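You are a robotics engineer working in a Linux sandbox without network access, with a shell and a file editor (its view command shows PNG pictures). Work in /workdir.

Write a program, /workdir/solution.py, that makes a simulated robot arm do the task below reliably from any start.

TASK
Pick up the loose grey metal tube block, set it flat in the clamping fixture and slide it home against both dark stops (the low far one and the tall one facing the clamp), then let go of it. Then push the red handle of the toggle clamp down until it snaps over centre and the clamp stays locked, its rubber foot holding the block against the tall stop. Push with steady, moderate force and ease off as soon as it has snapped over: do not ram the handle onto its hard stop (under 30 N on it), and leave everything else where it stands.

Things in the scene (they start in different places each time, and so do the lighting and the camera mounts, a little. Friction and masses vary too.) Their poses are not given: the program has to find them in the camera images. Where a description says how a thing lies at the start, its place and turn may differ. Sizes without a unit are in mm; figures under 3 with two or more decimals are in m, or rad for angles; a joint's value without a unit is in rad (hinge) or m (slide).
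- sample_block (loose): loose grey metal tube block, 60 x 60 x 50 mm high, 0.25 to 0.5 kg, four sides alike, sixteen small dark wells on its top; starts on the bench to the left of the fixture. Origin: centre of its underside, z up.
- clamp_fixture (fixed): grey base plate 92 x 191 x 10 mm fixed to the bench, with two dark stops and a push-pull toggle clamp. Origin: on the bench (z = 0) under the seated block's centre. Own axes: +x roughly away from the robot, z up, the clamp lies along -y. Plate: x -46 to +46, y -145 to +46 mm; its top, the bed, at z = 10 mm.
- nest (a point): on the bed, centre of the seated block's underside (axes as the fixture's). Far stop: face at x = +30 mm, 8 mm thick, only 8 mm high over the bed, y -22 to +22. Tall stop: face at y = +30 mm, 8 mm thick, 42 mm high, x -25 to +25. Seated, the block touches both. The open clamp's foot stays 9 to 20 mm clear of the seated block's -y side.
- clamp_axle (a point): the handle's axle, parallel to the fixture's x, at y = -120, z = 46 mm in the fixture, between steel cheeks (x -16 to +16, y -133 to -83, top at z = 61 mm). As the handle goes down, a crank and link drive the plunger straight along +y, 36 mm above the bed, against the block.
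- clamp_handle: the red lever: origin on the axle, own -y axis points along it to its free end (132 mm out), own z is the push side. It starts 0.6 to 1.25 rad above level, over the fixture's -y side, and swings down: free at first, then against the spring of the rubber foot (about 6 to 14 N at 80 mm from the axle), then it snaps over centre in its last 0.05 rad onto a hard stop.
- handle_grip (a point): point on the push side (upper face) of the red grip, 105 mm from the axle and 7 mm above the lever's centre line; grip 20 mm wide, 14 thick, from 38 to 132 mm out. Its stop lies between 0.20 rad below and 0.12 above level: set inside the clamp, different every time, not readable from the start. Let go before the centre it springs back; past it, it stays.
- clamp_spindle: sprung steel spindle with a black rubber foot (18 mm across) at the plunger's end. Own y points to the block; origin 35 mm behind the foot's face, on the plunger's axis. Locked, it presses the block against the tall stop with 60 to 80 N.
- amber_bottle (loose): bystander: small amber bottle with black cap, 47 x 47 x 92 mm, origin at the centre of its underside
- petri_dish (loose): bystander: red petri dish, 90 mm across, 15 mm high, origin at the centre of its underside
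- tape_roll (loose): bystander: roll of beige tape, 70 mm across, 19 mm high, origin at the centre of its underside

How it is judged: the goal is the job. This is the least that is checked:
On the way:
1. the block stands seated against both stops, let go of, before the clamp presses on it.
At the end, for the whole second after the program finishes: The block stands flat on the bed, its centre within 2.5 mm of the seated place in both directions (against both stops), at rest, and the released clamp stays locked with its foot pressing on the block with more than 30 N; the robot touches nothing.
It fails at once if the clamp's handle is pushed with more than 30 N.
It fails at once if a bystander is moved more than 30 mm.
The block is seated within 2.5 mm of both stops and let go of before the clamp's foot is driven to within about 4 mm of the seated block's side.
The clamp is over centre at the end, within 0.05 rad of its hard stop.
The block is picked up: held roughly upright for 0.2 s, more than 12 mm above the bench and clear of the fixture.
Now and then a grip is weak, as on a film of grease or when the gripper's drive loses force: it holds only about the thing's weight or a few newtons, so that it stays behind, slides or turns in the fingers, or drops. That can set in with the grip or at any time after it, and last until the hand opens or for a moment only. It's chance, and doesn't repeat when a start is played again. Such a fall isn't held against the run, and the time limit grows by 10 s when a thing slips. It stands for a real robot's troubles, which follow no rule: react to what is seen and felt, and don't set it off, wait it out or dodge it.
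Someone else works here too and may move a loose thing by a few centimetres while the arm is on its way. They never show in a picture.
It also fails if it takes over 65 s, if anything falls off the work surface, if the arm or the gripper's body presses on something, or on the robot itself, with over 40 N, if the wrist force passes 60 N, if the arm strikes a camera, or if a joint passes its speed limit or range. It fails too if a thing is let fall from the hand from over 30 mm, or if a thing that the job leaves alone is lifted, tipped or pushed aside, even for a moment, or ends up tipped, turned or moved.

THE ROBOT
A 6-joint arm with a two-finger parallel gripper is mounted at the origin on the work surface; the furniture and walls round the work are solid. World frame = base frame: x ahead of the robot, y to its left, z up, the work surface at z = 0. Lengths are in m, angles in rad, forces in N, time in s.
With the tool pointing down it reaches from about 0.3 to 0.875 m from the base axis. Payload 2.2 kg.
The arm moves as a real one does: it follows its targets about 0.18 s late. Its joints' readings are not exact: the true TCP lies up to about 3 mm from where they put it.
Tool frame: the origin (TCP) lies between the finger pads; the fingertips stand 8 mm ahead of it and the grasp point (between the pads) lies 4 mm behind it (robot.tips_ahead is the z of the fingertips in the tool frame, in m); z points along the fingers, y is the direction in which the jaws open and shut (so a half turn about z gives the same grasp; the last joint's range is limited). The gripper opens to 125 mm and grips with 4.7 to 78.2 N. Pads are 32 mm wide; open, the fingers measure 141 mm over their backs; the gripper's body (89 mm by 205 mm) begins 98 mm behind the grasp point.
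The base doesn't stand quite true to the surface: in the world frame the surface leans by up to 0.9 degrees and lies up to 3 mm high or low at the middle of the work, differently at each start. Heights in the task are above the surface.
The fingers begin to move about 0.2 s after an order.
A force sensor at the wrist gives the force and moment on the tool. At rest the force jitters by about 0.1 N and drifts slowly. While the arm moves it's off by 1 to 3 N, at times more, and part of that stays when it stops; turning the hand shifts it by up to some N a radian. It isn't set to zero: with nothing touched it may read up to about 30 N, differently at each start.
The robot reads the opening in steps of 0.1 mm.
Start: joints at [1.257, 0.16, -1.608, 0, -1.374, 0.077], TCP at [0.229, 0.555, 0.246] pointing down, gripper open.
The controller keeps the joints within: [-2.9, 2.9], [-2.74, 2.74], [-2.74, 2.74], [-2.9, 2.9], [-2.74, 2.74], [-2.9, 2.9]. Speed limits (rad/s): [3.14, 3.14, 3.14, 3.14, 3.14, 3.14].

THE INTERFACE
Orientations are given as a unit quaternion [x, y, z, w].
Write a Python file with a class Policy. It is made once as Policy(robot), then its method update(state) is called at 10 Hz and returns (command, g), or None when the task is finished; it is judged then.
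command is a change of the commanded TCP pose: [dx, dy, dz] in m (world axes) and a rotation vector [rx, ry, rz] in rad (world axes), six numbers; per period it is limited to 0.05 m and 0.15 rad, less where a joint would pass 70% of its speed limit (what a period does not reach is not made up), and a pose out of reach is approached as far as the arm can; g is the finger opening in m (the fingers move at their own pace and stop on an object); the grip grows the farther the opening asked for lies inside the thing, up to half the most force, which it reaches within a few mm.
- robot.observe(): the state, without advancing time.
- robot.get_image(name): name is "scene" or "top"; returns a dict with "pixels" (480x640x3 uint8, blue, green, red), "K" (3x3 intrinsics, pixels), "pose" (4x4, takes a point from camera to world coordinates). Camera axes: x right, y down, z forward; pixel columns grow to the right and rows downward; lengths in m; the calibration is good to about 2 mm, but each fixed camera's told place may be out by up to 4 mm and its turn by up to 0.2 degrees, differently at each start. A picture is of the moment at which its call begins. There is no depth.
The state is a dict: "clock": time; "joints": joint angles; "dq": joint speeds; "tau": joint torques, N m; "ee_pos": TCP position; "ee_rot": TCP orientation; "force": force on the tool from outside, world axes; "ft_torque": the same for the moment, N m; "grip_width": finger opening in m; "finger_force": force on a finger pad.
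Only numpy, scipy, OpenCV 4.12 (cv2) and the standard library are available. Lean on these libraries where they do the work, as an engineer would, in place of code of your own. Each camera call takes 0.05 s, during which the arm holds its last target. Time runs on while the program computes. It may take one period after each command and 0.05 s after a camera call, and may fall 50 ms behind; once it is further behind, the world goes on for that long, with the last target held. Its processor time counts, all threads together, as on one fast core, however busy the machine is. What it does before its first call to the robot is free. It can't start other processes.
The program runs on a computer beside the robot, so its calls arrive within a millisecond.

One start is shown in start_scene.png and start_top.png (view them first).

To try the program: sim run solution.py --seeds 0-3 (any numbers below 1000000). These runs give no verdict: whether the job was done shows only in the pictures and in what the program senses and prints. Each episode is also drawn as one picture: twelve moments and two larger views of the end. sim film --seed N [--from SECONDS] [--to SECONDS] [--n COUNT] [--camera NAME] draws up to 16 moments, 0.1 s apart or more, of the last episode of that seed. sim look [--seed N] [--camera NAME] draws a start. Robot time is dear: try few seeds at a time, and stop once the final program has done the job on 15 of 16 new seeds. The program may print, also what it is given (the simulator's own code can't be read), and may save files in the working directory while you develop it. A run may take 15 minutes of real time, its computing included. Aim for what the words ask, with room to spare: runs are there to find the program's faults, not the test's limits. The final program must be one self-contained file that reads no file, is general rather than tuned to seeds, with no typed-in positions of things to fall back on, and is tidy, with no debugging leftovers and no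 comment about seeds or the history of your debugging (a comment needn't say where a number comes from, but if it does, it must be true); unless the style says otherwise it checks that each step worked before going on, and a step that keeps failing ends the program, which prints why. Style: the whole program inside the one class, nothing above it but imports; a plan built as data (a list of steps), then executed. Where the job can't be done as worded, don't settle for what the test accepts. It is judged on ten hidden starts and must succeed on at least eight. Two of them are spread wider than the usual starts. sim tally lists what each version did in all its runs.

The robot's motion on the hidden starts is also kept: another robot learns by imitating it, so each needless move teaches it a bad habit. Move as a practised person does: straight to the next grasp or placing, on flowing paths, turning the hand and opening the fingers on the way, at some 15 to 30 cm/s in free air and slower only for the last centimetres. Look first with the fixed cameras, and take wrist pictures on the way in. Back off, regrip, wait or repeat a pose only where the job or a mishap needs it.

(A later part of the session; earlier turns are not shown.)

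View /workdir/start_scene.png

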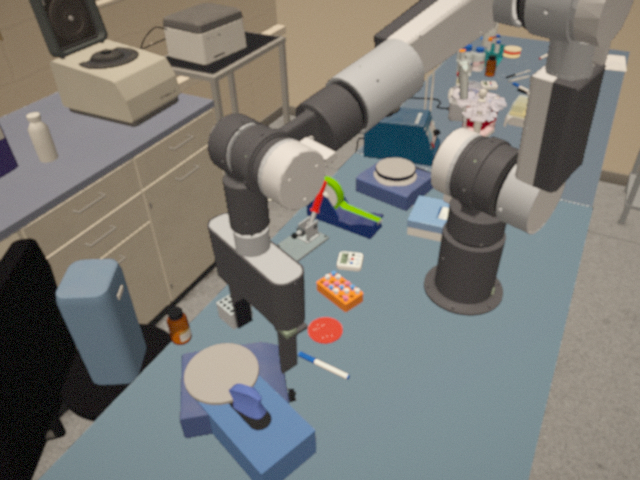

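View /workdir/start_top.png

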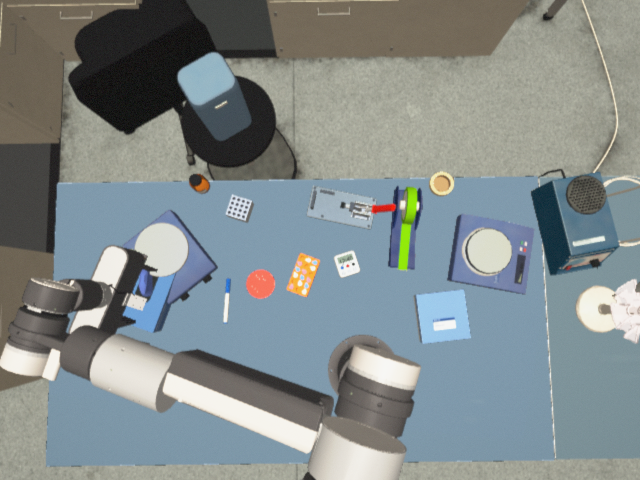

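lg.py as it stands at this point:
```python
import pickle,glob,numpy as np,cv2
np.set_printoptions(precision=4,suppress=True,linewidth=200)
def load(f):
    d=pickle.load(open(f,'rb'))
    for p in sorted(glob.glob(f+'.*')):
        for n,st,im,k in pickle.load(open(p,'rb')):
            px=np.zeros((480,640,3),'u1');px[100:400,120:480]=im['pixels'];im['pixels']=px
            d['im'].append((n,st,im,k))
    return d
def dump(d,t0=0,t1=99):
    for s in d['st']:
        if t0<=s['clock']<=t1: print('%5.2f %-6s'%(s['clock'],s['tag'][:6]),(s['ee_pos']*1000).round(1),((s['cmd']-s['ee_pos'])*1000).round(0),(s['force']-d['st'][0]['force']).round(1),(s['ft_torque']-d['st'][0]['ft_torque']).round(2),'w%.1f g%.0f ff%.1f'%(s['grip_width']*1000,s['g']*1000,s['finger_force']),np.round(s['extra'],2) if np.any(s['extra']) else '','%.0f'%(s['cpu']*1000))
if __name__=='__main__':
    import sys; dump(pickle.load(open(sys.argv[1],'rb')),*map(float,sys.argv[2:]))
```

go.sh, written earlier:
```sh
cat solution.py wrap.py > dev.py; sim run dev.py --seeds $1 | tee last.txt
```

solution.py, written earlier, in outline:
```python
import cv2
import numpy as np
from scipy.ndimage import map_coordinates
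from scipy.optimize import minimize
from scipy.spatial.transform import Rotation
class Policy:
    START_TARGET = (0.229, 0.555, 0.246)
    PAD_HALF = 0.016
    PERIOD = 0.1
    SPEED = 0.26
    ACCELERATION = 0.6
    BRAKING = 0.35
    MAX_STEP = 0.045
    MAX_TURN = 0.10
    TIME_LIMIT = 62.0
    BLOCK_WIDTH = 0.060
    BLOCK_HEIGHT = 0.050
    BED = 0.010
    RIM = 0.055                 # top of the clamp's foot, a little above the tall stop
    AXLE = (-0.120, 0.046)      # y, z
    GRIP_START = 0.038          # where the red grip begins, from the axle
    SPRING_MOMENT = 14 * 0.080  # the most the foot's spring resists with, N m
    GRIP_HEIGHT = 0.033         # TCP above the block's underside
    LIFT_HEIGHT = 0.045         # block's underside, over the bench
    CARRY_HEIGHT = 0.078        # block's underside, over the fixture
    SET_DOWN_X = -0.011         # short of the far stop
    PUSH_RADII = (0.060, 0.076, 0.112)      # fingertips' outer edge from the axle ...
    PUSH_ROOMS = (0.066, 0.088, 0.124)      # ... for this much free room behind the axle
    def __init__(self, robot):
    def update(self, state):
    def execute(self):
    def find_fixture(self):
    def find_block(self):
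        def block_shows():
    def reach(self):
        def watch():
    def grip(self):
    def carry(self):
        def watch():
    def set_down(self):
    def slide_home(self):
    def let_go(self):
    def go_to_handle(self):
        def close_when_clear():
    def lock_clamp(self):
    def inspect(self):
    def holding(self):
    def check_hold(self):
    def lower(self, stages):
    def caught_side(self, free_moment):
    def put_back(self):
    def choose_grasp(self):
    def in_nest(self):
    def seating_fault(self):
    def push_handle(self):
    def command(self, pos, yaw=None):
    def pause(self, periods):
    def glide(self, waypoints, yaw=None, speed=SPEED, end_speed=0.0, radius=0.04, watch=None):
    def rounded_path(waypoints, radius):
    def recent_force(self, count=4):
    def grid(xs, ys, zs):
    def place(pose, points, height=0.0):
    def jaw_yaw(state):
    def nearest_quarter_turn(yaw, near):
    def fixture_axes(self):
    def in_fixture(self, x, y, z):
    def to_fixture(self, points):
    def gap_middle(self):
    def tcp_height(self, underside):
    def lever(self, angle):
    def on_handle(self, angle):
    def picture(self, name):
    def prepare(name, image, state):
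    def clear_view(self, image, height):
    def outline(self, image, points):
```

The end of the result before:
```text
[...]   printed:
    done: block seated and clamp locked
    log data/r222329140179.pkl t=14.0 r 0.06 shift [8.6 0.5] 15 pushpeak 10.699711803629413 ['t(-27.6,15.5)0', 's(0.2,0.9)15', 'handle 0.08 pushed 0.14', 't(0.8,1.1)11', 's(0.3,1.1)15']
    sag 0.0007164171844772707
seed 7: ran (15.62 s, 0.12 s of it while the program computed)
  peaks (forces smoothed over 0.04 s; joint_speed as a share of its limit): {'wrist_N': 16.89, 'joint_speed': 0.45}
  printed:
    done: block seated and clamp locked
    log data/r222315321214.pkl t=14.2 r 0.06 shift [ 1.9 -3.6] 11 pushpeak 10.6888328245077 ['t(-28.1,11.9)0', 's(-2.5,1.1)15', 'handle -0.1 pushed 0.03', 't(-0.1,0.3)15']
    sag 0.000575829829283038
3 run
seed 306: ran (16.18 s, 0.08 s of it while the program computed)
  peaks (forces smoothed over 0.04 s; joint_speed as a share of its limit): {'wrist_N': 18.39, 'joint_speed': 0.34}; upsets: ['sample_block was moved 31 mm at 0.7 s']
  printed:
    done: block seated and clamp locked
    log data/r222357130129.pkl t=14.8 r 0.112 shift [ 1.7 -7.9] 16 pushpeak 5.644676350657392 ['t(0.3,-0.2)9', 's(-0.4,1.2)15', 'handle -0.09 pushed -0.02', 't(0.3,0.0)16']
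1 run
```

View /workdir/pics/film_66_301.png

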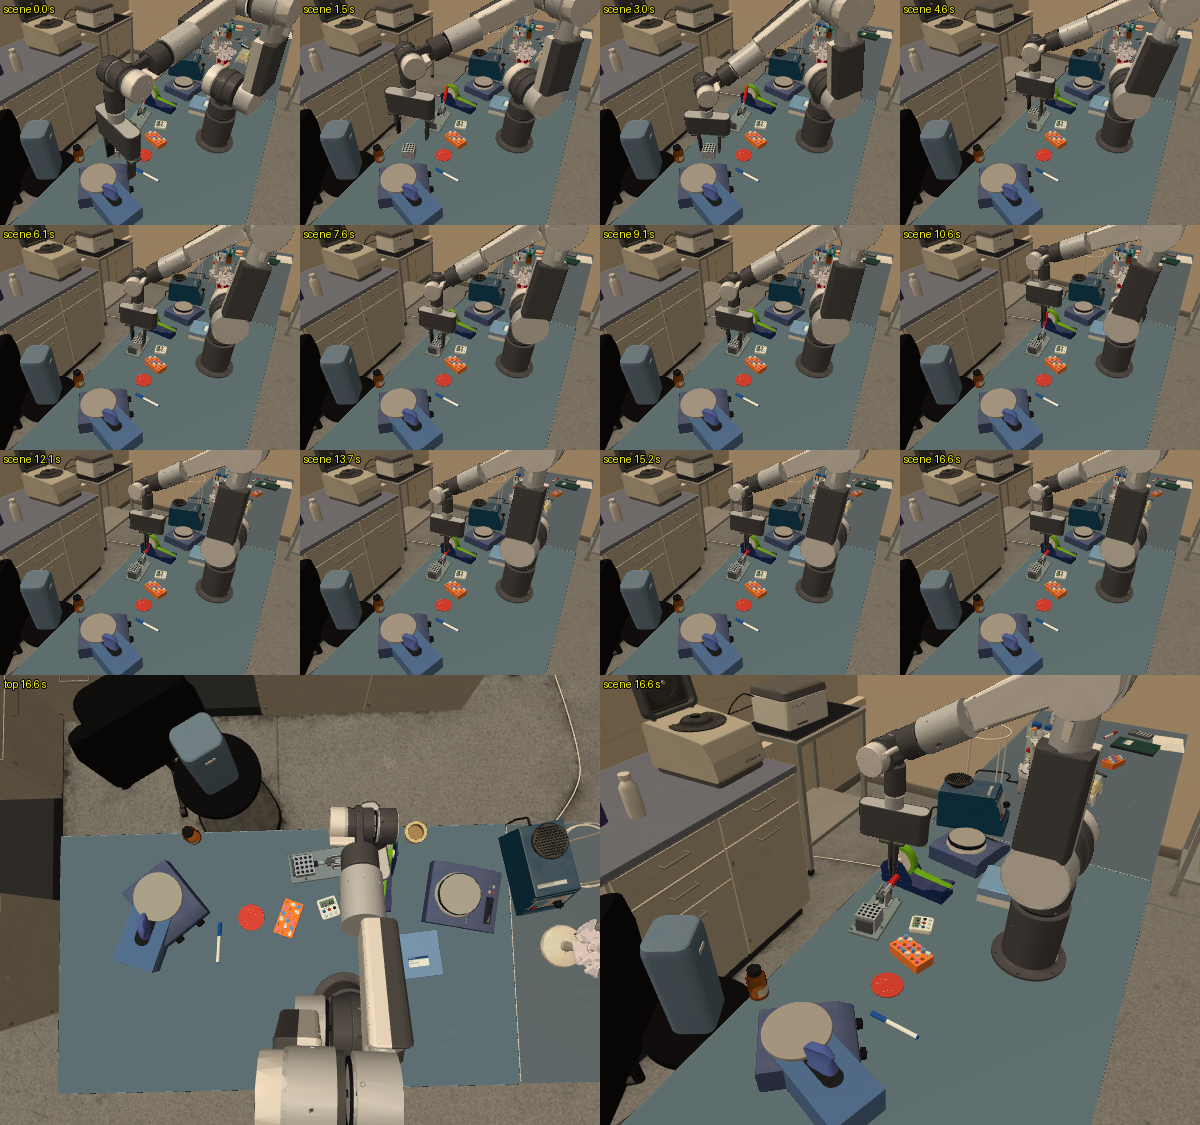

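```bash
cd /workdir; python3 -m pyflakes solution.py; awk 'length>120' solution.py; grep -n "extra\|dbg\|seed" solution.py; sim run solution.py --seeds 400-407 | tee f1.txt | grep -v 'drawn\|printed'
```

```bash
cd /workdir; sim run solution.py --seeds 408-415 | tee f2.txt | grep -v 'drawn\|printed'; python3 - <<'E'
import re,cv2,numpy as np
fs=re.findall(r'seed (\d+) drawn, picture: (\S+)',open('f1.txt').read()+open('f2.txt').read())
T=[]
for s,f in fs:
    im=cv2.imread(f);t=np.hstack([im[800:940,220:400],im[825:965,790:970]]);t=cv2.resize(t,None,fx=1.4,fy=1.4,interpolation=cv2.INTER_CUBIC)
    t=cv2.convertScaleAbs(t,alpha=1.4);cv2.putText(t,s,(3,16),0,.6,(0,255,255),2);T.append(t)
cv2.imwrite('T.png',np.vstack([np.hstack(T[i:i+4]) for i in range(0,16,4)]))
E
```

View /workdir/T.png

```text
seed 400: ran (15.06 s, 0.21 s of it while the program computed)
  peaks (forces smoothed over 0.04 s; joint_speed as a share of its limit): {'wrist_N': 18.41, 'joint_speed': 0.22}
    done: block seated and clamp locked
seed 401: ran (16.5 s, 0.2 s of it while the program computed)
  peaks (forces smoothed over 0.04 s; joint_speed as a share of its limit): {'wrist_N': 14.38, 'joint_speed': 0.37}; upsets: ['sample_block was moved 19 mm at 1.9 s']
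    done: block seated and clamp locked
seed 402: ran (16.27 s, 0.12 s of it while the program computed)
  peaks (forces smoothed over 0.04 s; joint_speed as a share of its limit): {'wrist_N': 20.64, 'joint_speed': 0.38}; upsets: ['sample_block was moved 20 mm at 1.0 s']
    'go to handle': the block is not to be seen on its seat; going back to 'find block'
    'find block': the block is not to be seen standing upright; going back to 'find block'
    stopped: 'find block' failed: the block is not to be seen standing upright
seed 403: ran (22.32 s, 0.22 s of it while the program computed)
  peaks (forces smoothed over 0.04 s; joint_speed as a share of its limit): {'wrist_N': 22.84, 'joint_speed': 0.34}; upsets: ['sample_block was moved 28 mm at 1.2 s']
    'go to handle': the block is not to be seen on its seat; going back to 'find block'
    done: block seated and clamp locked
seed 404: ran (15.07 s, 0.17 s of it while the program computed)
  peaks (forces smoothed over 0.04 s; joint_speed as a share of its limit): {'wrist_N': 18.89, 'joint_speed': 0.43}; upsets: ['sample_block was moved 27 mm at 1.3 s']
    done: block seated and clamp locked
seed 405: ran (15.21 s, 0.16 s of it while the program computed)
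  peaks (forces smoothed over 0.04 s; joint_speed as a share of its limit): {'wrist_N': 15.08, 'joint_speed': 0.39}
    done: block seated and clamp locked
seed 406: ran (16.24 s, 0.19 s of it while the program computed)
  peaks (forces smoothed over 0.04 s; joint_speed as a share of its limit): {'wrist_N': 14.8, 'joint_speed': 0.34}
    done: block seated and clamp locked
seed 407: ran (15.93 s, 0.18 s of it while the program computed)
  peaks (forces smoothed over 0.04 s; joint_speed as a share of its limit): {'wrist_N': 16.89, 'joint_speed': 0.34}
    done: block seated and clamp locked
8 run
```

```text
seed 408: ran (15.83 s, 0.18 s of it while the program computed)
  peaks (forces smoothed over 0.04 s; joint_speed as a share of its limit): {'wrist_N': 15.53, 'joint_speed': 0.43}; upsets: ['sample_block was moved 26 mm at 1.0 s']
    done: block seated and clamp locked
seed 409: ran (16.07 s, 0.17 s of it while the program computed)
  peaks (forces smoothed over 0.04 s; joint_speed as a share of its limit): {'wrist_N': 14.7, 'joint_speed': 0.35}
    done: block seated and clamp locked
seed 410: ran (16.14 s, 0.19 s of it while the program computed)
  peaks (forces smoothed over 0.04 s; joint_speed as a share of its limit): {'wrist_N': 15.7, 'joint_speed': 0.4}
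    done: block seated and clamp locked
seed 411: ran (19.47 s, 0.17 s of it while the program computed)
  peaks (forces smoothed over 0.04 s; joint_speed as a share of its limit): {'wrist_N': 14.76, 'joint_speed': 0.24}; upsets: ['sample_block was moved 29 mm at 1.8 s']
    done: block seated and clamp locked
seed 412: ran (15.86 s, 0.16 s of it while the program computed)
  peaks (forces smoothed over 0.04 s; joint_speed as a share of its limit): {'wrist_N': 14.79, 'joint_speed': 0.35}
    done: block seated and clamp locked
seed 413: ran (14.93 s, 0.18 s of it while the program computed)
  peaks (forces smoothed over 0.04 s; joint_speed as a share of its limit): {'wrist_N': 19.26, 'joint_speed': 0.27}; upsets: ['sample_block was moved 29 mm at 1.3 s']
    done: block seated and clamp locked
seed 414: ran (15.96 s, 0.16 s of it while the program computed)
  peaks (forces smoothed over 0.04 s; joint_speed as a share of its limit): {'wrist_N': 17.51, 'joint_speed': 0.39}
    done: block seated and clamp locked
seed 415: ran (15.43 s, 0.18 s of it while the program computed)
  peaks (forces smoothed over 0.04 s; joint_speed as a share of its limit): {'wrist_N': 17.18, 'joint_speed': 0.24}
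    done: block seated and clamp locked
8 run
```

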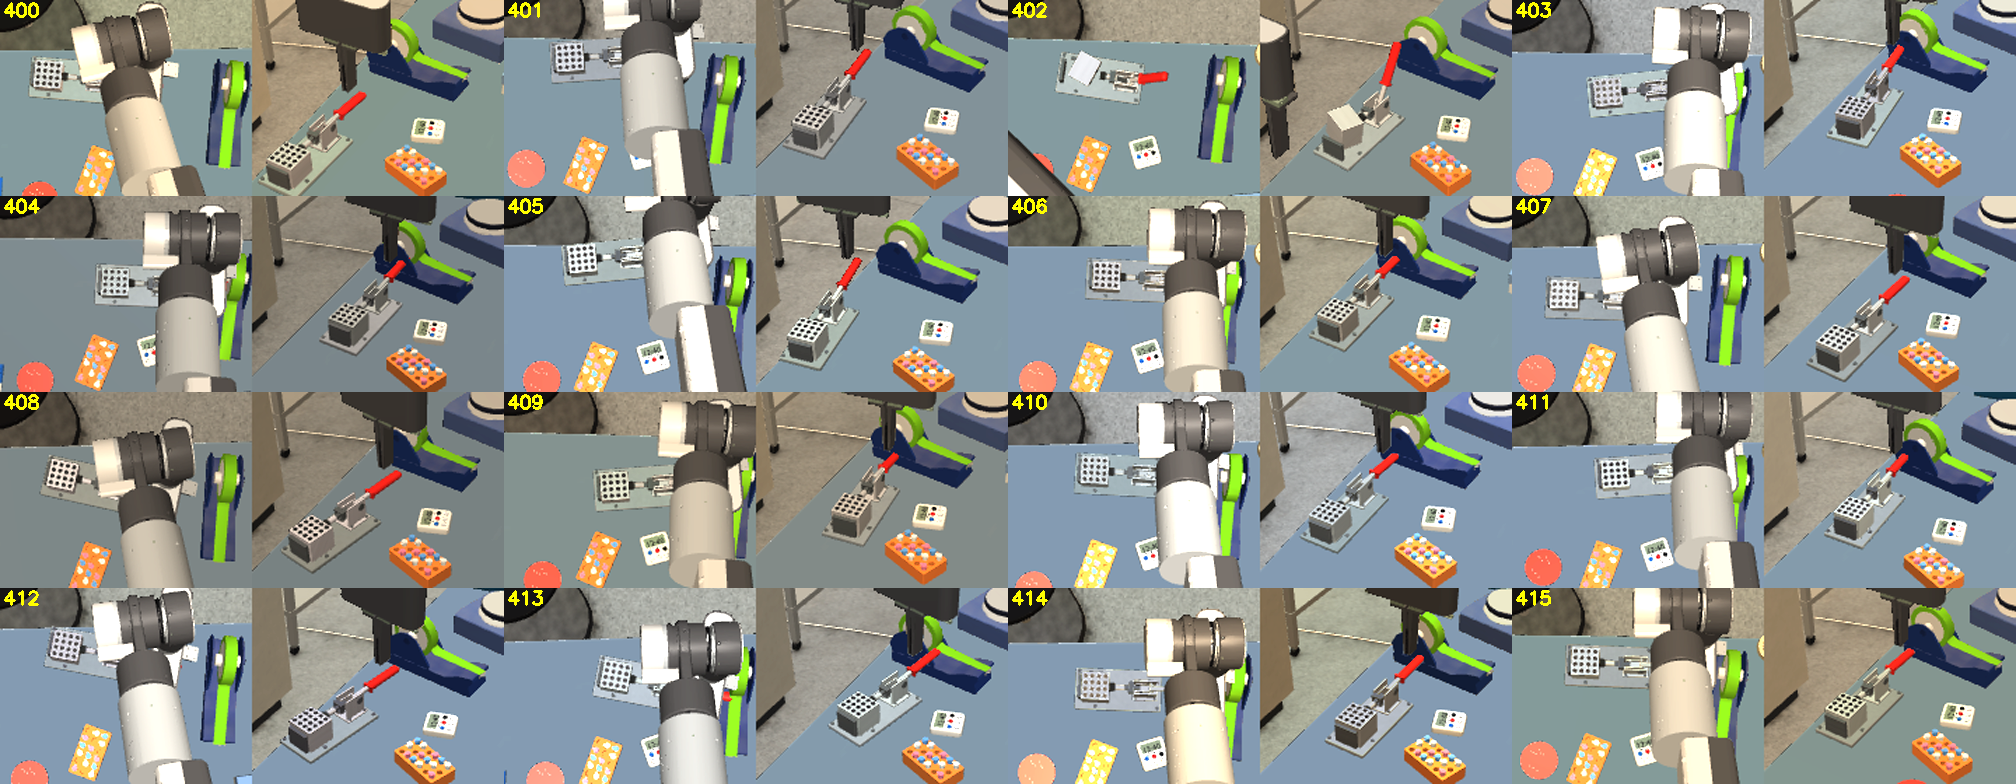

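```bash
cd /workdir; sim film --seed 402 --from 1.5 --to 11 --n 16; sim film --seed 403 --from 1.5 --to 12 --n 16; sh go.sh 402,403,411 | grep -v drawn
```

```text
picture: /workdir/pics/part_1_402.png
picture: /workdir/pics/part_2_403.png
seed 402: ran (16.39 s, 0.14 s of it while the program computed)
  peaks (forces smoothed over 0.04 s; joint_speed as a share of its limit): {'wrist_N': 18.89, 'joint_speed': 0.38}; upsets: ['sample_block was moved 20 mm at 1.0 s']
  printed:
    'go to handle': the block is not to be seen on its seat; going back to 'find block'
    'find block': the block is not to be seen standing upright; going back to 'find block'
    stopped: 'find block' failed: the block is not to be seen standing upright
    log data/r222623272993.pkl t=15.0 r 0.112 shift [ 7.7 11.7] 16 pushpeak 0 ['t(27.3,7.3)0', 's(5.8,32.7)0']
seed 403: ran (22.18 s, 0.08 s of it while the program computed)
  peaks (forces smoothed over 0.04 s; joint_speed as a share of its limit): {'wrist_N': 22.47, 'joint_speed': 0.34}; upsets: ['sample_block was moved 28 mm at 1.1 s']
  printed:
    'go to handle': the block is not to be seen on its seat; going back to 'find block'
    done: block seated and clamp locked
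    log data/r222620216409.pkl t=20.8 r 0.10500000000000001 shift [-1.5  2.4] 16 pushpeak 5.951458314793854 ['t(1.1,-0.1)12', 's(1.8,-1.5)13', 't(1.0,0.0)16', 'handle 0.05 pushed 0.05', 't(1.1,0.2)16']
seed 411: ran (19.34 s, 0.14 s of it while the program computed)
  peaks (forces smoothed over 0.04 s; joint_speed as a share of its limit): {'wrist_N': 14.83, 'joint_speed': 0.24}; upsets: ['sample_block was moved 29 mm at 1.8 s']
  printed:
    done: block seated and clamp locked
    log data/r222629922368.pkl t=17.9 r 0.097 shift [-2.1 -2.2] 16 pushpeak 6.879653803368333 ['t(-0.8,-0.2)16', 'handle -0.02 pushed 0.06', 't(-0.8,0.3)16']
3 run
```

View /workdir/pics/part_1_402.png

```bash
cd /workdir; cat > off4.py <<'E'
from lg import *; import sys
from solution import Policy
class R: tips_ahead=.008
for f in sys.argv[1:]:
    d=load(f);p=Policy(R());p.picture=lambda n:p.prepare(n,d['im'][0][2],d['im'][0][1]);list(p.find_fixture());list(p.find_block());print(f,p.fixture,p.block)
    mw=p.match_wells
    def m(*a):
        global last; last=mw(*a); return last
    p.match_wells=m
    for n,st,im,k in d['im'][1:]:
        if d['st'][k]['tag'] not in('reach','grip'): break
        p.picture=lambda n:p.prepare(n,im,st);b=p.block.copy()
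        r=p.track_block(n);print('%.2f %-5s'%(st['clock'],n),(st['ee_pos']*1000).round(),last[1],last[2],((last[0]-b)[:2]*1000).round(1),last[0][2].round(2),r,(p.scene_shift*1000).round(1),p.shift_wells,p.block)
E
python3 off4.py data/r222623272993.pkl data/r222620216409.pkl data/r222629922368.pkl;  python3 lg.py data/r222623272993.pkl 2.5 11 | tr -s ' '
```

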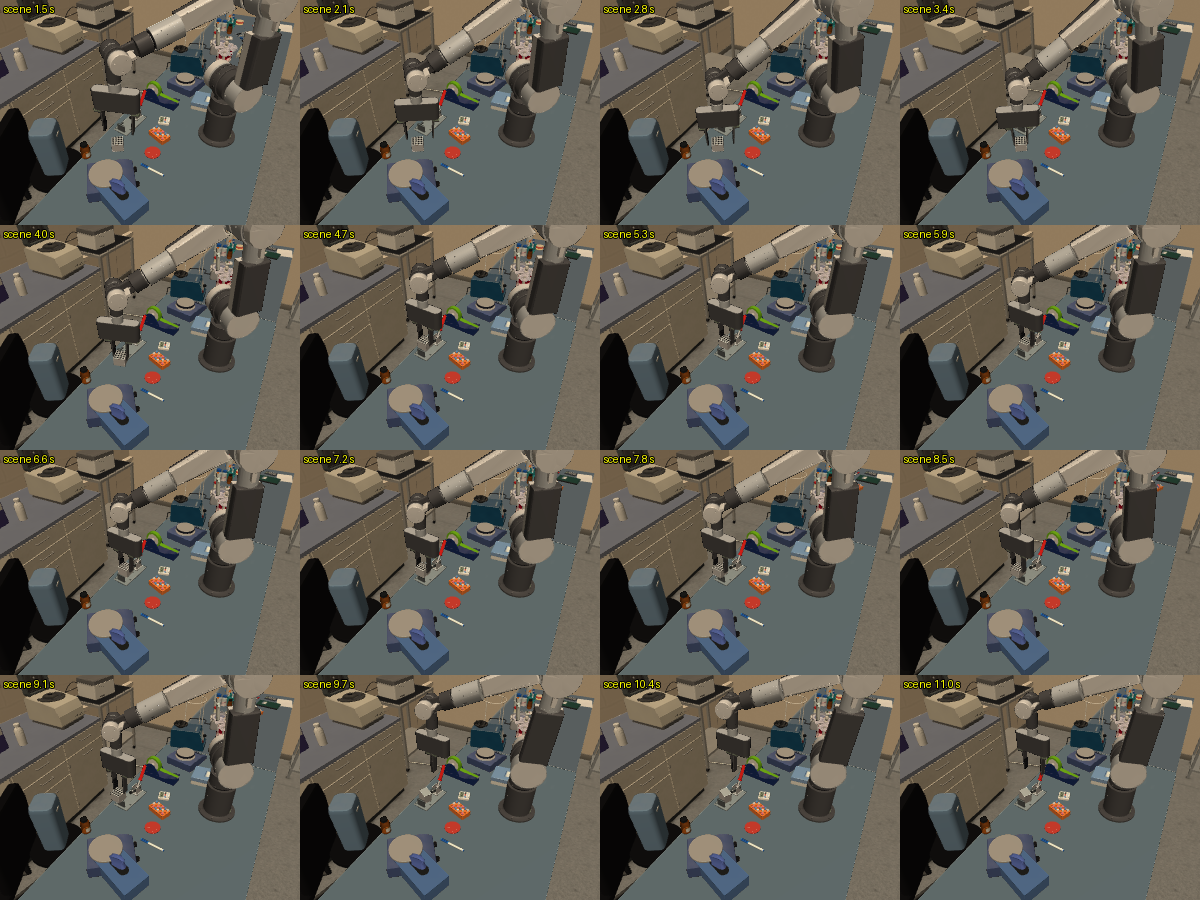

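```text
data/r222623272993.pkl [ 0.4669  0.1957 -0.1199] [0.4199 0.3183 0.5932]
0.29 top   [228. 554. 243.] 16 0 [-0.  0.] 0.59 False [0. 0.] 0 [0.4199 0.3183 0.5932]
0.44 scene [231. 552. 245.] 1 0 [-28.6 -31.1] 1.39 False [0. 0.] 0 [0.4199 0.3183 0.5932]
0.59 top   [242. 538. 243.] 16 0 [-0.  0.] 0.59 False [0. 0.] 0 [0.4199 0.3183 0.5932]
0.74 scene [262. 515. 239.] 11 0 [0. 0.] 0.59 False [ 3.4 -8.2] 11 [0.4199 0.3183 0.5932]
0.89 top   [283. 489. 234.] 16 0 [-0.  0.] 0.59 False [ 3.4 -8.2] 11 [0.4199 0.3183 0.5932]
1.04 scene [304. 462. 229.] 16 0 [0. 0.] 0.59 False [ 7.7 11.7] 16 [0.4199 0.3183 0.5932]
1.19 top   [326. 436. 225.] 16 0 [ 4.5 20.1] 0.59 True [ 7.7 11.7] 16 [0.4244 0.3384 0.59  ]
1.34 scene [347. 410. 219.] 16 0 [ -4.5 -20.1] 0.59 True [ 7.7 11.7] 16 [0.4198 0.3183 0.5915]
1.49 top   [368. 390. 199.] 16 0 [ 4.5 20.1] 0.59 True [ 7.7 11.7] 16 [0.4244 0.3384 0.5904]
1.64 scene [385. 368. 172.] 16 0 [ -4.5 -20.1] 0.59 True [ 7.7 11.7] 16 [0.4199 0.3183 0.5925]
1.79 top   [402. 354. 141.] 9 7 [ 4.4 20.2] 0.59 False [ 7.7 11.7] 16 [0.4199 0.3183 0.5925]
1.94 scene [414. 334. 111.] 16 0 [ 0. -0.] 0.59 False [ 7.7 11.7] 16 [0.4199 0.3183 0.5925]
2.09 top   [419. 322.  84.] 0 16 [48. 16.] 1.47 False [ 7.7 11.7] 16 [0.4199 0.3183 0.5925]
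2.24 scene [420. 319.  61.] 16 0 [ 0. -0.] 0.59 False [ 7.7 11.7] 16 [0.4199 0.3183 0.5925]
2.39 scene [420. 319.  45.] 16 0 [-0.  0.] 0.59 False [ 7.7 11.7] 16 [0.4199 0.3183 0.5925]
2.54 scene [420. 319.  36.] 16 0 [-0.  0.] 0.59 False [ 7.7 11.7] 16 [0.4199 0.3183 0.5925]
2.69 scene [420. 319.  35.] 16 0 [-0.  0.] 0.59 False [ 7.7 11.7] 16 [0.4199 0.3183 0.5925]
data/r222620216409.pkl [0.4549 0.1351 0.1109] [0.4386 0.3698 0.204 ]
0.23 top   [226. 550. 237.] 16 0 [-0.  0.] 0.2 False [0. 0.] 0 [0.4386 0.3698 0.204 ]
0.38 scene [230. 549. 240.] 4 0 [-1.6  3. ] 0.2 False [0. 0.] 0 [0.4386 0.3698 0.204 ]
0.53 top   [244. 539. 240.] 16 0 [ 0. -0.] 0.2 False [0. 0.] 0 [0.4386 0.3698 0.204 ]
0.68 scene [268. 518. 234.] 11 0 [0. 0.] 0.21 False [-1.5  2.3] 11 [0.4386 0.3698 0.204 ]
0.83 top   [296. 494. 227.] 16 0 [ 0. -0.] 0.2 False [-1.5  2.3] 11 [0.4386 0.3698 0.204 ]
0.98 scene [324. 468. 220.] 16 0 [0. 0.] 0.21 False [-1.5  2.4] 16 [0.4386 0.3698 0.204 ]
1.13 top   [353. 443. 212.] 16 0 [13.2 24.3] 0.21 True [-1.5  2.4] 16 [0.4518 0.3942 0.2073]
1.28 scene [382. 419. 205.] 16 0 [-0.2  0.1] 0.21 False [-1.5  2.4] 16 [0.4518 0.3942 0.2073]
1.43 top   [404. 407. 180.] 11 5 [-0.2 -0. ] 0.21 False [-1.5  2.4] 16 [0.4518 0.3942 0.2073]
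1.58 scene [424. 400. 147.] 16 0 [-0.2  0.2] 0.21 False [-1.5  2.4] 16 [0.4518 0.3942 0.2073]
1.73 top   [441. 395. 114.] 6 10 [0.6 0. ] 0.2 False [-1.5  2.4] 16 [0.4518 0.3942 0.2073]
1.88 scene [448. 393.  83.] 16 0 [-0.2  0.2] 0.21 False [-1.5  2.4] 16 [0.4518 0.3942 0.2073]
2.03 scene [450. 392.  59.] 16 0 [-0.2  0.2] 0.21 False [-1.5  2.4] 16 [0.4518 0.3942 0.2073]
2.18 scene [451. 393.  44.] 16 0 [-0.2  0.1] 0.21 False [-1.5  2.4] 16 [0.4518 0.3942 0.2073]
2.33 scene [451. 394.  36.] 16 0 [-0.2  0.1] 0.21 False [-1.5  2.4] 16 [0.4518 0.3942 0.2073]
2.48 scene [451. 394.  34.] 16 0 [-0.2  0.1] 0.21 False [-1.5  2.4] 16 [0.4518 0.3942 0.2073]
data/r222629922368.pkl [0.4716 0.1315 0.0539] [0.3796 0.2452 1.0682]
0.29 top   [226. 550. 241.] 16 0 [0. 0.] 1.07 False [0. 0.] 0 [0.3796 0.2452 1.0682]
0.44 scene [229. 548. 244.] 1 0 [63.2 56.2] 1.11 False [0. 0.] 0 [0.3796 0.2452 1.0682]
0.59 top   [238. 533. 244.] 16 0 [0. 0.] 1.07 False [0. 0.] 0 [0.3796 0.2452 1.0682]
0.74 scene [253. 505. 242.] 0 16 [74. -6.] 0.42 False [0. 0.] 0 [0.3796 0.2452 1.0682]
0.89 top   [269. 471. 239.] 16 0 [0. 0.] 1.07 False [0. 0.] 0 [0.3796 0.2452 1.0682]
1.04 scene [286. 436. 237.] 0 16 [0. 0.] 1.05 False [0. 0.] 0 [0.3796 0.2452 1.0682]
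1.19 top   [303. 402. 233.] 16 0 [0. 0.] 1.07 False [0. 0.] 0 [0.3796 0.2452 1.0682]
1.34 scene [320. 367. 230.] 8 0 [0. 0.] 1.07 False [-2.2 -2.3] 8 [0.3796 0.2452 1.0682]
1.49 top   [337. 332. 227.] 16 0 [0. 0.] 1.07 False [-2.2 -2.3] 8 [0.3796 0.2452 1.0682]
1.64 scene [353. 298. 221.] 16 0 [0. 0.] 1.06 False [-2.1 -2.2] 16 [0.3796 0.2452 1.0682]
1.79 top   [368. 268. 203.] 12 4 [-29.2   2.8] 1.07 False [-2.1 -2.2] 16 [0.3796 0.2452 1.0682]
1.94 scene [376. 251. 172.] 16 0 [-29.3   2.8] 1.07 True [-2.1 -2.2] 16 [0.3503 0.248  1.0661]
2.09 top   [378. 245. 135.] 7 9 [-0.2  0.3] 1.08 False [-2.1 -2.2] 16 [0.3503 0.248  1.0661]
2.24 scene [377. 243. 121.] 15 0 [ 0. -0.] 1.07 False [-2.1 -2.2] 16 [0.3503 0.248  1.0661]
2.39 scene [374. 243. 117.] 14 0 [ 0. -0.] 1.07 False [-2.1 -2.2] 16 [0.3503 0.248  1.0661]
2.54 scene [371. 244. 113.] 14 0 [ 0. -0.] 1.06 False [-2.1 -2.2] 16 [0.3503 0.248  1.0661]
2.69 scene [368. 244. 110.] 16 0 [0. 0.] 1.07 False [-2.1 -2.2] 16 [0.3503 0.248  1.0661]
2.84 scene [364. 245. 107.] 16 0 [ 0. -0.] 1.06 False [-2.1 -2.2] 16 [0.3503 0.248  1.0661]
2.99 scene [361. 245. 103.] 16 0 [ 0. -0.] 1.06 False [-2.1 -2.2] 16 [0.3503 0.248  1.0661]
3.14 scene [359. 245.  99.] 16 0 [0. 0.] 1.07 False [-2.1 -2.2] 16 [0.3503 0.248  1.0661]
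3.29 scene [357. 246.  96.] 16 0 [ 0. -0.] 1.07 False [-2.1 -2.2] 16 [0.3503 0.248  1.0661]
3.44 scene [355. 246.  92.] 16 0 [ 0. -0.] 1.07 False [-2.1 -2.2] 16 [0.3503 0.248  1.0661]
3.59 scene [353. 246.  88.] 16 0 [ 0. -0.] 1.07 False [-2.1 -2.2] 16 [0.3503 0.248  1.0661]
3.74 scene [352. 246.  83.] 16 0 [0. 0.] 1.07 False [-2.1 -2.2] 16 [0.3503 0.248  1.0661]
3.89 scene [352. 246.  79.] 16 0 [ 0. -0.] 1.07 False [-2.1 -2.2] 16 [0.3503 0.248  1.0661]
4.04 scene [351. 246.  74.] 16 0 [ 0. -0.] 1.07 False [-2.1 -2.2] 16 [0.3503 0.248  1.0661]
4.19 scene [351. 246.  69.] 16 0 [0. 0.] 1.07 False [-2.1 -2.2] 16 [0.3503 0.248  1.0661]
4.34 scene [351. 246.  65.] 16 0 [ 0. -0.] 1.07 False [-2.1 -2.2] 16 [0.3503 0.248  1.0661]
4.49 scene [352. 247.  60.] 16 0 [0. 0.] 1.07 False [-2.1 -2.2] 16 [0.3503 0.248  1.0661]
4.64 scene [351. 247.  47.] 16 0 [ 0. -0.] 1.07 False [-2.1 -2.2] 16 [0.3503 0.248  1.0661]
4.79 scene [350. 247.  37.] 16 0 [0. 0.] 1.07 False [-2.1 -2.2] 16 [0.3503 0.248  1.0661]
4.94 scene [350. 248.  34.] 16 0 [ 0. -0.] 1.07 False [-2.1 -2.2] 16 [0.3503 0.248  1.0661]
 2.54 reach [419.6 318.6 36.5] [ 0. -0. -3.] [ 1. -0.3 -0.3] [ 0.07 -0.07 -0.17] w125.0 g125 ff0.0 28
 2.69 grip [419.8 318.6 34.6] [ 0. -0. -2.] [ 1. -0.4 0.1] [ 0.07 -0.07 -0.15] w125.0 g55 ff0.0 32
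 2.84 grip [419.9 318.5 34.2] [ 0. -0. -1.] [ 0.8 -0.6 0.1] [ 0.06 -0.05 -0.16] w125.0 g55 ff0.0 1
 2.94 grip [419.7 318.3 33.9] [ 0. 0. -1.] [ 1. -0.5 0.3] [ 0.08 -0.06 -0.15] w125.0 g55 ff0.0 1
 3.04 grip [419.6 318.2 33.8] [ 0. 0. -1.] [ 1. -0.7 0. ] [ 0.07 -0.05 -0.16] w108.0 g55 ff0.0 1
 3.14 grip [420.7 319. 34. ] [-1. -1. -1.] [2. 1.2 0.3] [ 0.23 -0.21 -0.15] w81.6 g55 ff0.0 1
 3.24 carry [420. 318.5 33.6] [-0. -0. 5.] [-1.5 -0.6 13.5] [ 0.55 -0.05 -0.16] w59.8 g55 ff35.2 28
 3.39 carry [420. 318.5 33.6] [ 0. -1. 27.] [ 0.9 -0.3 1.1] [ 0.13 -0.08 -0.12] w59.8 g55 ff39.1 18
 3.54 carry [416.8 315.9 35.3] [ 4. -2. 46.] [ 0.7 -0.9 -6. ] [ 0. -0.03 -0.15] w59.8 g55 ff39.1 12
 3.69 carry [416.8 315.3 51.6] [ 7. -10. 48.] [ 1.5 -0.3 -5. ] [ 0.13 -0.19 -0.14] w59.8 g55 ff39.1 14
 3.84 carry [418.3 313.5 72.6] [ 10. -26. 36.] [ 2.2 0.7 -3.9] [ 0.14 -0.12 -0.11] w59.8 g55 ff39.1 18
 3.99 carry [420.4 306.3 91.8] [ 14. -40. 20.] [ 1.5 0. -3.3] [ 0.07 -0.04 -0.12] w59.8 g55 ff39.1 12
 4.14 carry [426.1 292.2 105.2] [ 13. -46. 6.] [ 0.9 -0.3 -3.5] [-0.09 -0.14 -0.09] w59.8 g55 ff39.1 19
 4.29 carry [431.3 272.5 109.9] [ 14. -47. 2.] [ 0.6 -1.6 -3.6] [-0.24 -0.09 -0.09] w59.8 g55 ff39.1 15
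 4.44 carry [436.8 252.1 110.9] [ 13. -44. 16.] [ 0.6 -1.8 -3.4] [-0.22 -0.13 -0.05] w59.8 g55 ff39.1 19
 4.59 carry [442. 231.5 111.1] [ 12. -39. 8.] [ 1.5 -0.3 -5.2] [-0.21 -0.26 -0.06] w59.8 g55 ff39.1 13
 4.74 carry [447.7 213.4 122.1] [ 7. -24. -13.] [ 0.6 -1.3 -1.6] [-0.26 -0.13 -0.06] w59.8 g55 ff39.1 15
 4.89 carry [452.9 197.4 122.2] [ 2. -8. -16.] [ 1.1 -3.4 -3.6] [-0.42 -0.08 -0.04] w59.8 g55 ff39.1 13
 5.04 set do [454. 190.7 112.7] [ 1. -1. -8.] [ 0.8 -0.8 -4.9] [-0.16 -0.13 -0.04] w59.8 g55 ff39.1 12
 5.19 set do [453.9 189.7 107.9] [ 1. -0. -5.] [ 0.1 -0.5 -4.5] [-0.06 -0.04 -0.04] w59.8 g55 ff39.1 1
 5.29 set do [454.7 190. 106.7] [ 0. -0. -6.] [ 0.4 -0.3 -3.8] [-0.06 -0.07 -0.06] w59.8 g55 ff39.1 1
 5.39 set do [454.7 189.9 104.7] [ 0. -0. -6.] [ 0.2 -0.4 -4.3] [-0.06 -0.03 -0.03] w59.8 g55 ff39.1 1
 5.49 set do [454.5 189.7 102.6] [ 1. -0. -6.] [ 0. -0.2 -4.3] [-0.06 -0.03 -0.03] w59.8 g55 ff39.1 0
 5.59 set do [454.6 189.6 100.5] [ 1. -0. -6.] [ 0.5 -0.5 -4.1] [-0.06 -0.03 -0.05] w59.8 g55 ff39.1 1
 5.69 set do [454.6 189.6 98.5] [ 0. 0. -8.] [-0.3 -0.5 -4.8] [-0.06 -0.01 -0.06] w59.8 g55 ff39.1 1
 5.79 set do [454.7 189.5 96.5] [ 0. 0. -11.] [ 0. -0.3 -4.3] [-0.07 -0.01 -0.06] w59.8 g55 ff39.1 1
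 5.89 set do [455. 189.7 93.5] [ 0. -0. -12.] [ 0.1 -0.5 -4.5] [-0.05 -0.06 -0.05] w59.8 g55 ff39.1 1
 5.99 set do [454.7 189.5 89.1] [ 0. 0. -12.] [ 0.1 -0.4 -4. ] [-0.04 -0.01 -0.04] w59.8 g55 ff39.1 1
 6.09 set do [455. 189.3 85.2] [0. 0. 0.] [-0.5 -1.3 -0. ] [-0.21 -0.01 -0.05] w59.8 g55 ff39.1 1
 6.19 slide [456.3 189.6 83.8] [0. 1. 2.] [-3.6 -3.7 20.4] [-0.1 0.65 0.07] w59.8 g55 ff39.1 1
 6.29 slide [456.3 189.7 83.9] [2. 2. 2.] [-2. -2.2 11.3] [-0.08 0.26 -0. ] w59.8 g55 ff39.1 1
 6.39 slide [456.2 189.8 84.1] [4. 3. 2.] [ 0.7 -0.9 -0.3] [-0.11 -0.27 -0.06] w59.8 g55 ff39.1 1
 6.49 slide [455.7 189.9 84.4] [6. 5. 2.] [-0.5 -0.3 -4.5] [-0.05 0.08 -0.03] w59.8 g55 ff39.1 1
 6.59 slide [457.8 190.9 85.2] [6. 6. 1.] [-0.2 -0.4 -4.6] [-0.06 -0.02 -0.05] w59.8 g55 ff39.1 1
 6.69 slide [460.6 192.4 85.9] [ 5. 6. -0.] [ 0.6 -0.5 -4.3] [-0.08 -0.07 -0.03] w59.8 g55 ff39.1 1
 6.79 slide [462.3 194.3 86.1] [ 6. 5. -0.] [ 0.2 -0.2 -4.9] [-0.07 -0.01 -0.05] w59.8 g55 ff39.1 1
 6.89 slide [464.2 196.2 86.1] [ 6. 5. -0.] [-0. -0.2 -4.3] [-0.05 -0.02 -0.04] w59.8 g55 ff39.1 1
 6.99 slide [466.2 198. 86.1] [ 6. 5. -1.] [ 0.2 -0.4 -4.4] [-0.06 -0.03 -0.06] w59.8 g55 ff39.1 1
 7.09 slide [468.2 199.7 86.1] [ 6. 5. -1.] [ 0.1 -0.2 -4.7] [-0.06 -0.04 -0.05] w59.8 g55 ff39.1 1
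 7.19 slide [470.2 201.3 86. ] [ 6. 5. -1.] [ 0.2 -0.4 -4.3] [-0.06 -0.02 -0.04] w59.8 g55 ff39.1 1
 7.29 slide [472.1 202.9 86. ] [ 6. 4. -1.] [ 0.1 -0.4 -4.4] [-0.04 -0.04 -0.05] w59.8 g55 ff39.1 1
 7.39 slide [474.1 204.5 85.9] [ 6. 4. -1.] [ 0. -0.4 -4.4] [-0.05 -0.04 -0.04] w59.8 g55 ff39.1 1
 7.49 slide [476.2 206.1 85.9] [ 6. 4. -1.] [-0. -0.8 -3.7] [-0.1 -0. -0.04] w59.8 g55 ff39.1 1
 7.59 slide [478.3 207.7 86. ] [ 6. 4. -1.] [-0.2 -0.8 -2.1] [-0.16 0.03 -0.06] w59.8 g55 ff39.1 1
 7.69 slide [480.4 209.2 86.1] [ 5. 4. -1.] [-0.6 -1.2 -0.2] [-0.21 0.12 -0.04] w59.8 g55 ff39.1 1
 7.79 slide [482.5 210.7 86.2] [ 5. 4. -1.] [-1. -1.6 1.2] [-0.33 0.19 -0.04] w59.8 g55 ff39.1 1
 7.89 slide [484.4 212.1 86.4] [ 5. 3. -1.] [-1.4 -1.8 3.2] [-0.4 0.28 -0.05] w59.8 g55 ff39.1 1
 7.99 slide [486.3 213.4 86.5] [ 4. 1. -1.] [-1.4 -2. 4.4] [-0.47 0.38 -0.05] w59.8 g55 ff39.1 1
 8.09 slide [487.8 214.3 86.5] [ 5. -0. -1.] [-1.8 -2.4 6.1] [-0.51 0.46 -0.03] w59.8 g55 ff39.1 0
 8.19 slide [489. 215. 86.6] [ 5. -1. -0.] [-1.5 -2.2 5.2] [-0.48 0.46 -0.02] w59.8 g55 ff39.1 1
 8.29 slide [490.3 215.5 86.7] [ 5. -2. -0.] [-1.9 -1.4 4.8] [-0.31 0.5 -0.04] w59.8 g55 ff39.1 1
 8.39 let go [491.8 215.5 86.7] [0. 0. 0.] [-1.7 -0.6 3.8] [-0.11 0.48 -0.04] w59.8 g55 ff39.1 1
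 8.49 let go [493.6 215. 86.7] [-2. 0. 0.] [-1. -0.9 2.9] [-0.05 0.33 -0.07] w59.8 g85 ff39.1 1
 8.59 let go [493.8 215. 86.7] [-2. 1. -0.] [ 0.2 -1.2 -0.1] [-0.32 -0.1 -0.05] w59.8 g85 ff39.1 1
 8.69 let go [493.1 215. 86.8] [-1. 0. -0.] [ 0.4 -0.7 -1.6] [-0.05 -0.12 -0.06] w59.8 g85 ff39.1 1
 8.79 go to [492.6 215.2 87.3] [-1. -0. 5.] [ 0.3 -0.3 0.2] [-0.01 -0.02 -0.04] w76.5 g85 ff0.0 1.11 1
 8.89 go to [492. 215.3 87.4] [-1. -3. 17.] [ 0.3 -0. -0.2] [-0. -0.03 -0.05] w84.0 g0 ff0.0 1
 8.99 go to [490.6 214.6 89.5] [ -0. -12. 29.] [ 0.8 0.1 -0.9] [ 0.03 -0.06 -0.04] w84.9 g0 ff0.0 1
 9.09 go to [488.4 213.2 96.3] [ -1. -32. 35.] [-0.3 0.7 -1. ] [ 0.11 0.03 -0.05] w85.0 g0 ff0.0 1
 9.19 go to [489. 208.1 109.5] [ -4. -51. 30.] [-0.1 1.1 -0.1] [ 0.12 -0.04 -0.06] w67.9 g0 ff0.0 1
 9.29 go to [490.3 195.2 124.7] [ -8. -63. 23.] [0.1 0.5 1.2] [ 0.12 -0.08 -0.05] w41.6 g0 ff0.0 1
 9.39 go to [488.7 174.7 136.1] [-10. -65. 19.] [0.3 0.2 0.4] [ 0.04 -0.03 -0.04] w14.2 g0 ff0.0 1
 9.49 go to [485.4 150.7 144.6] [ -9. -62. 15.] [ 1.2 0. -0.3] [-0.02 -0. -0.04] w1.7 g0 ff0.0 1
 9.59 go to [482.7 126.8 152.8] [ -8. -56. 8.] [ 0.4 -0.8 -0. ] [-0.04 0. -0.03] w0.4 g0 ff0.0 1
 9.69 go to [480.3 104.6 159.2] [ -8. -48. 0.] [ 0.8 0.1 -0.7] [-0.05 -0. -0.04] w0.4 g0 ff0.0 1
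 9.79 go to [478. 84.8 162.7] [ -7. -38. -5.] [ 0.2 -0.3 0.8] [-0.07 0. -0.03] w0.4 g0 ff0.0 1
 9.89 go to [475.8 68.2 163.3] [ -4. -22. -6.] [ 0.1 -0.7 -0.2] [-0.07 -0. -0.04] w0.4 g0 ff0.0 1
 9.99 go to [473.2 55. 161.6] [ 1. 14. 2.] [ 0.6 -1.5 1.3] [-0.13 -0. -0.02] w0.4 g0 ff0.0 1.4 41
10.19 go to [470.9 47.1 158.6] [ 4. 28. 6.] [ 0.2 -1.7 -0.2] [-0.16 -0.01 -0.02] w0.4 g0 ff0.0 1
10.29 go to [471.5 56. 159.8] [ 4. 21. 6.] [-0.9 0.4 -0.9] [ 0.01 0.04 -0.05] w0.4 g0 ff0.0 1
10.39 go to [474.3 68. 163.8] [ 1. 10. 2.] [0. 0.6 0.7] [ 0.07 -0.1 -0.06] w0.4 g0 ff0.0 1
10.49 find b [474.7 74.6 165.3] [1. 3. 0.] [0.2 0.4 0.6] [ 0.04 -0.02 -0.05] w0.4 g125 ff0.0 1
10.59 find b [474.6 76.8 165.6] [ 1. 1. -0.] [ 0.3 -0.2 0.1] [ 0.02 -0.02 -0.05] w0.4 g125 ff0.0 1
10.69 find b [474.5 77.2 165.7] [ 1. 1. -0.] [ 0.2 -0.3 0. ] [ 0.02 -0.02 -0.06] w0.4 g125 ff0.0 1
10.79 find b [474.6 77.2 165.9] [ 1. 1. -0.] [ 0.1 -0.4 0.1] [-0.01 -0.03 -0.04] w17.5 g125 ff0.0 1
10.89 find b [474.7 77.2 166. ] [1. 6. 1.] [ 0.3 -0.5 0. ] [ 0.01 -0.02 -0.05] w43.9 g125 ff0.0 75
```

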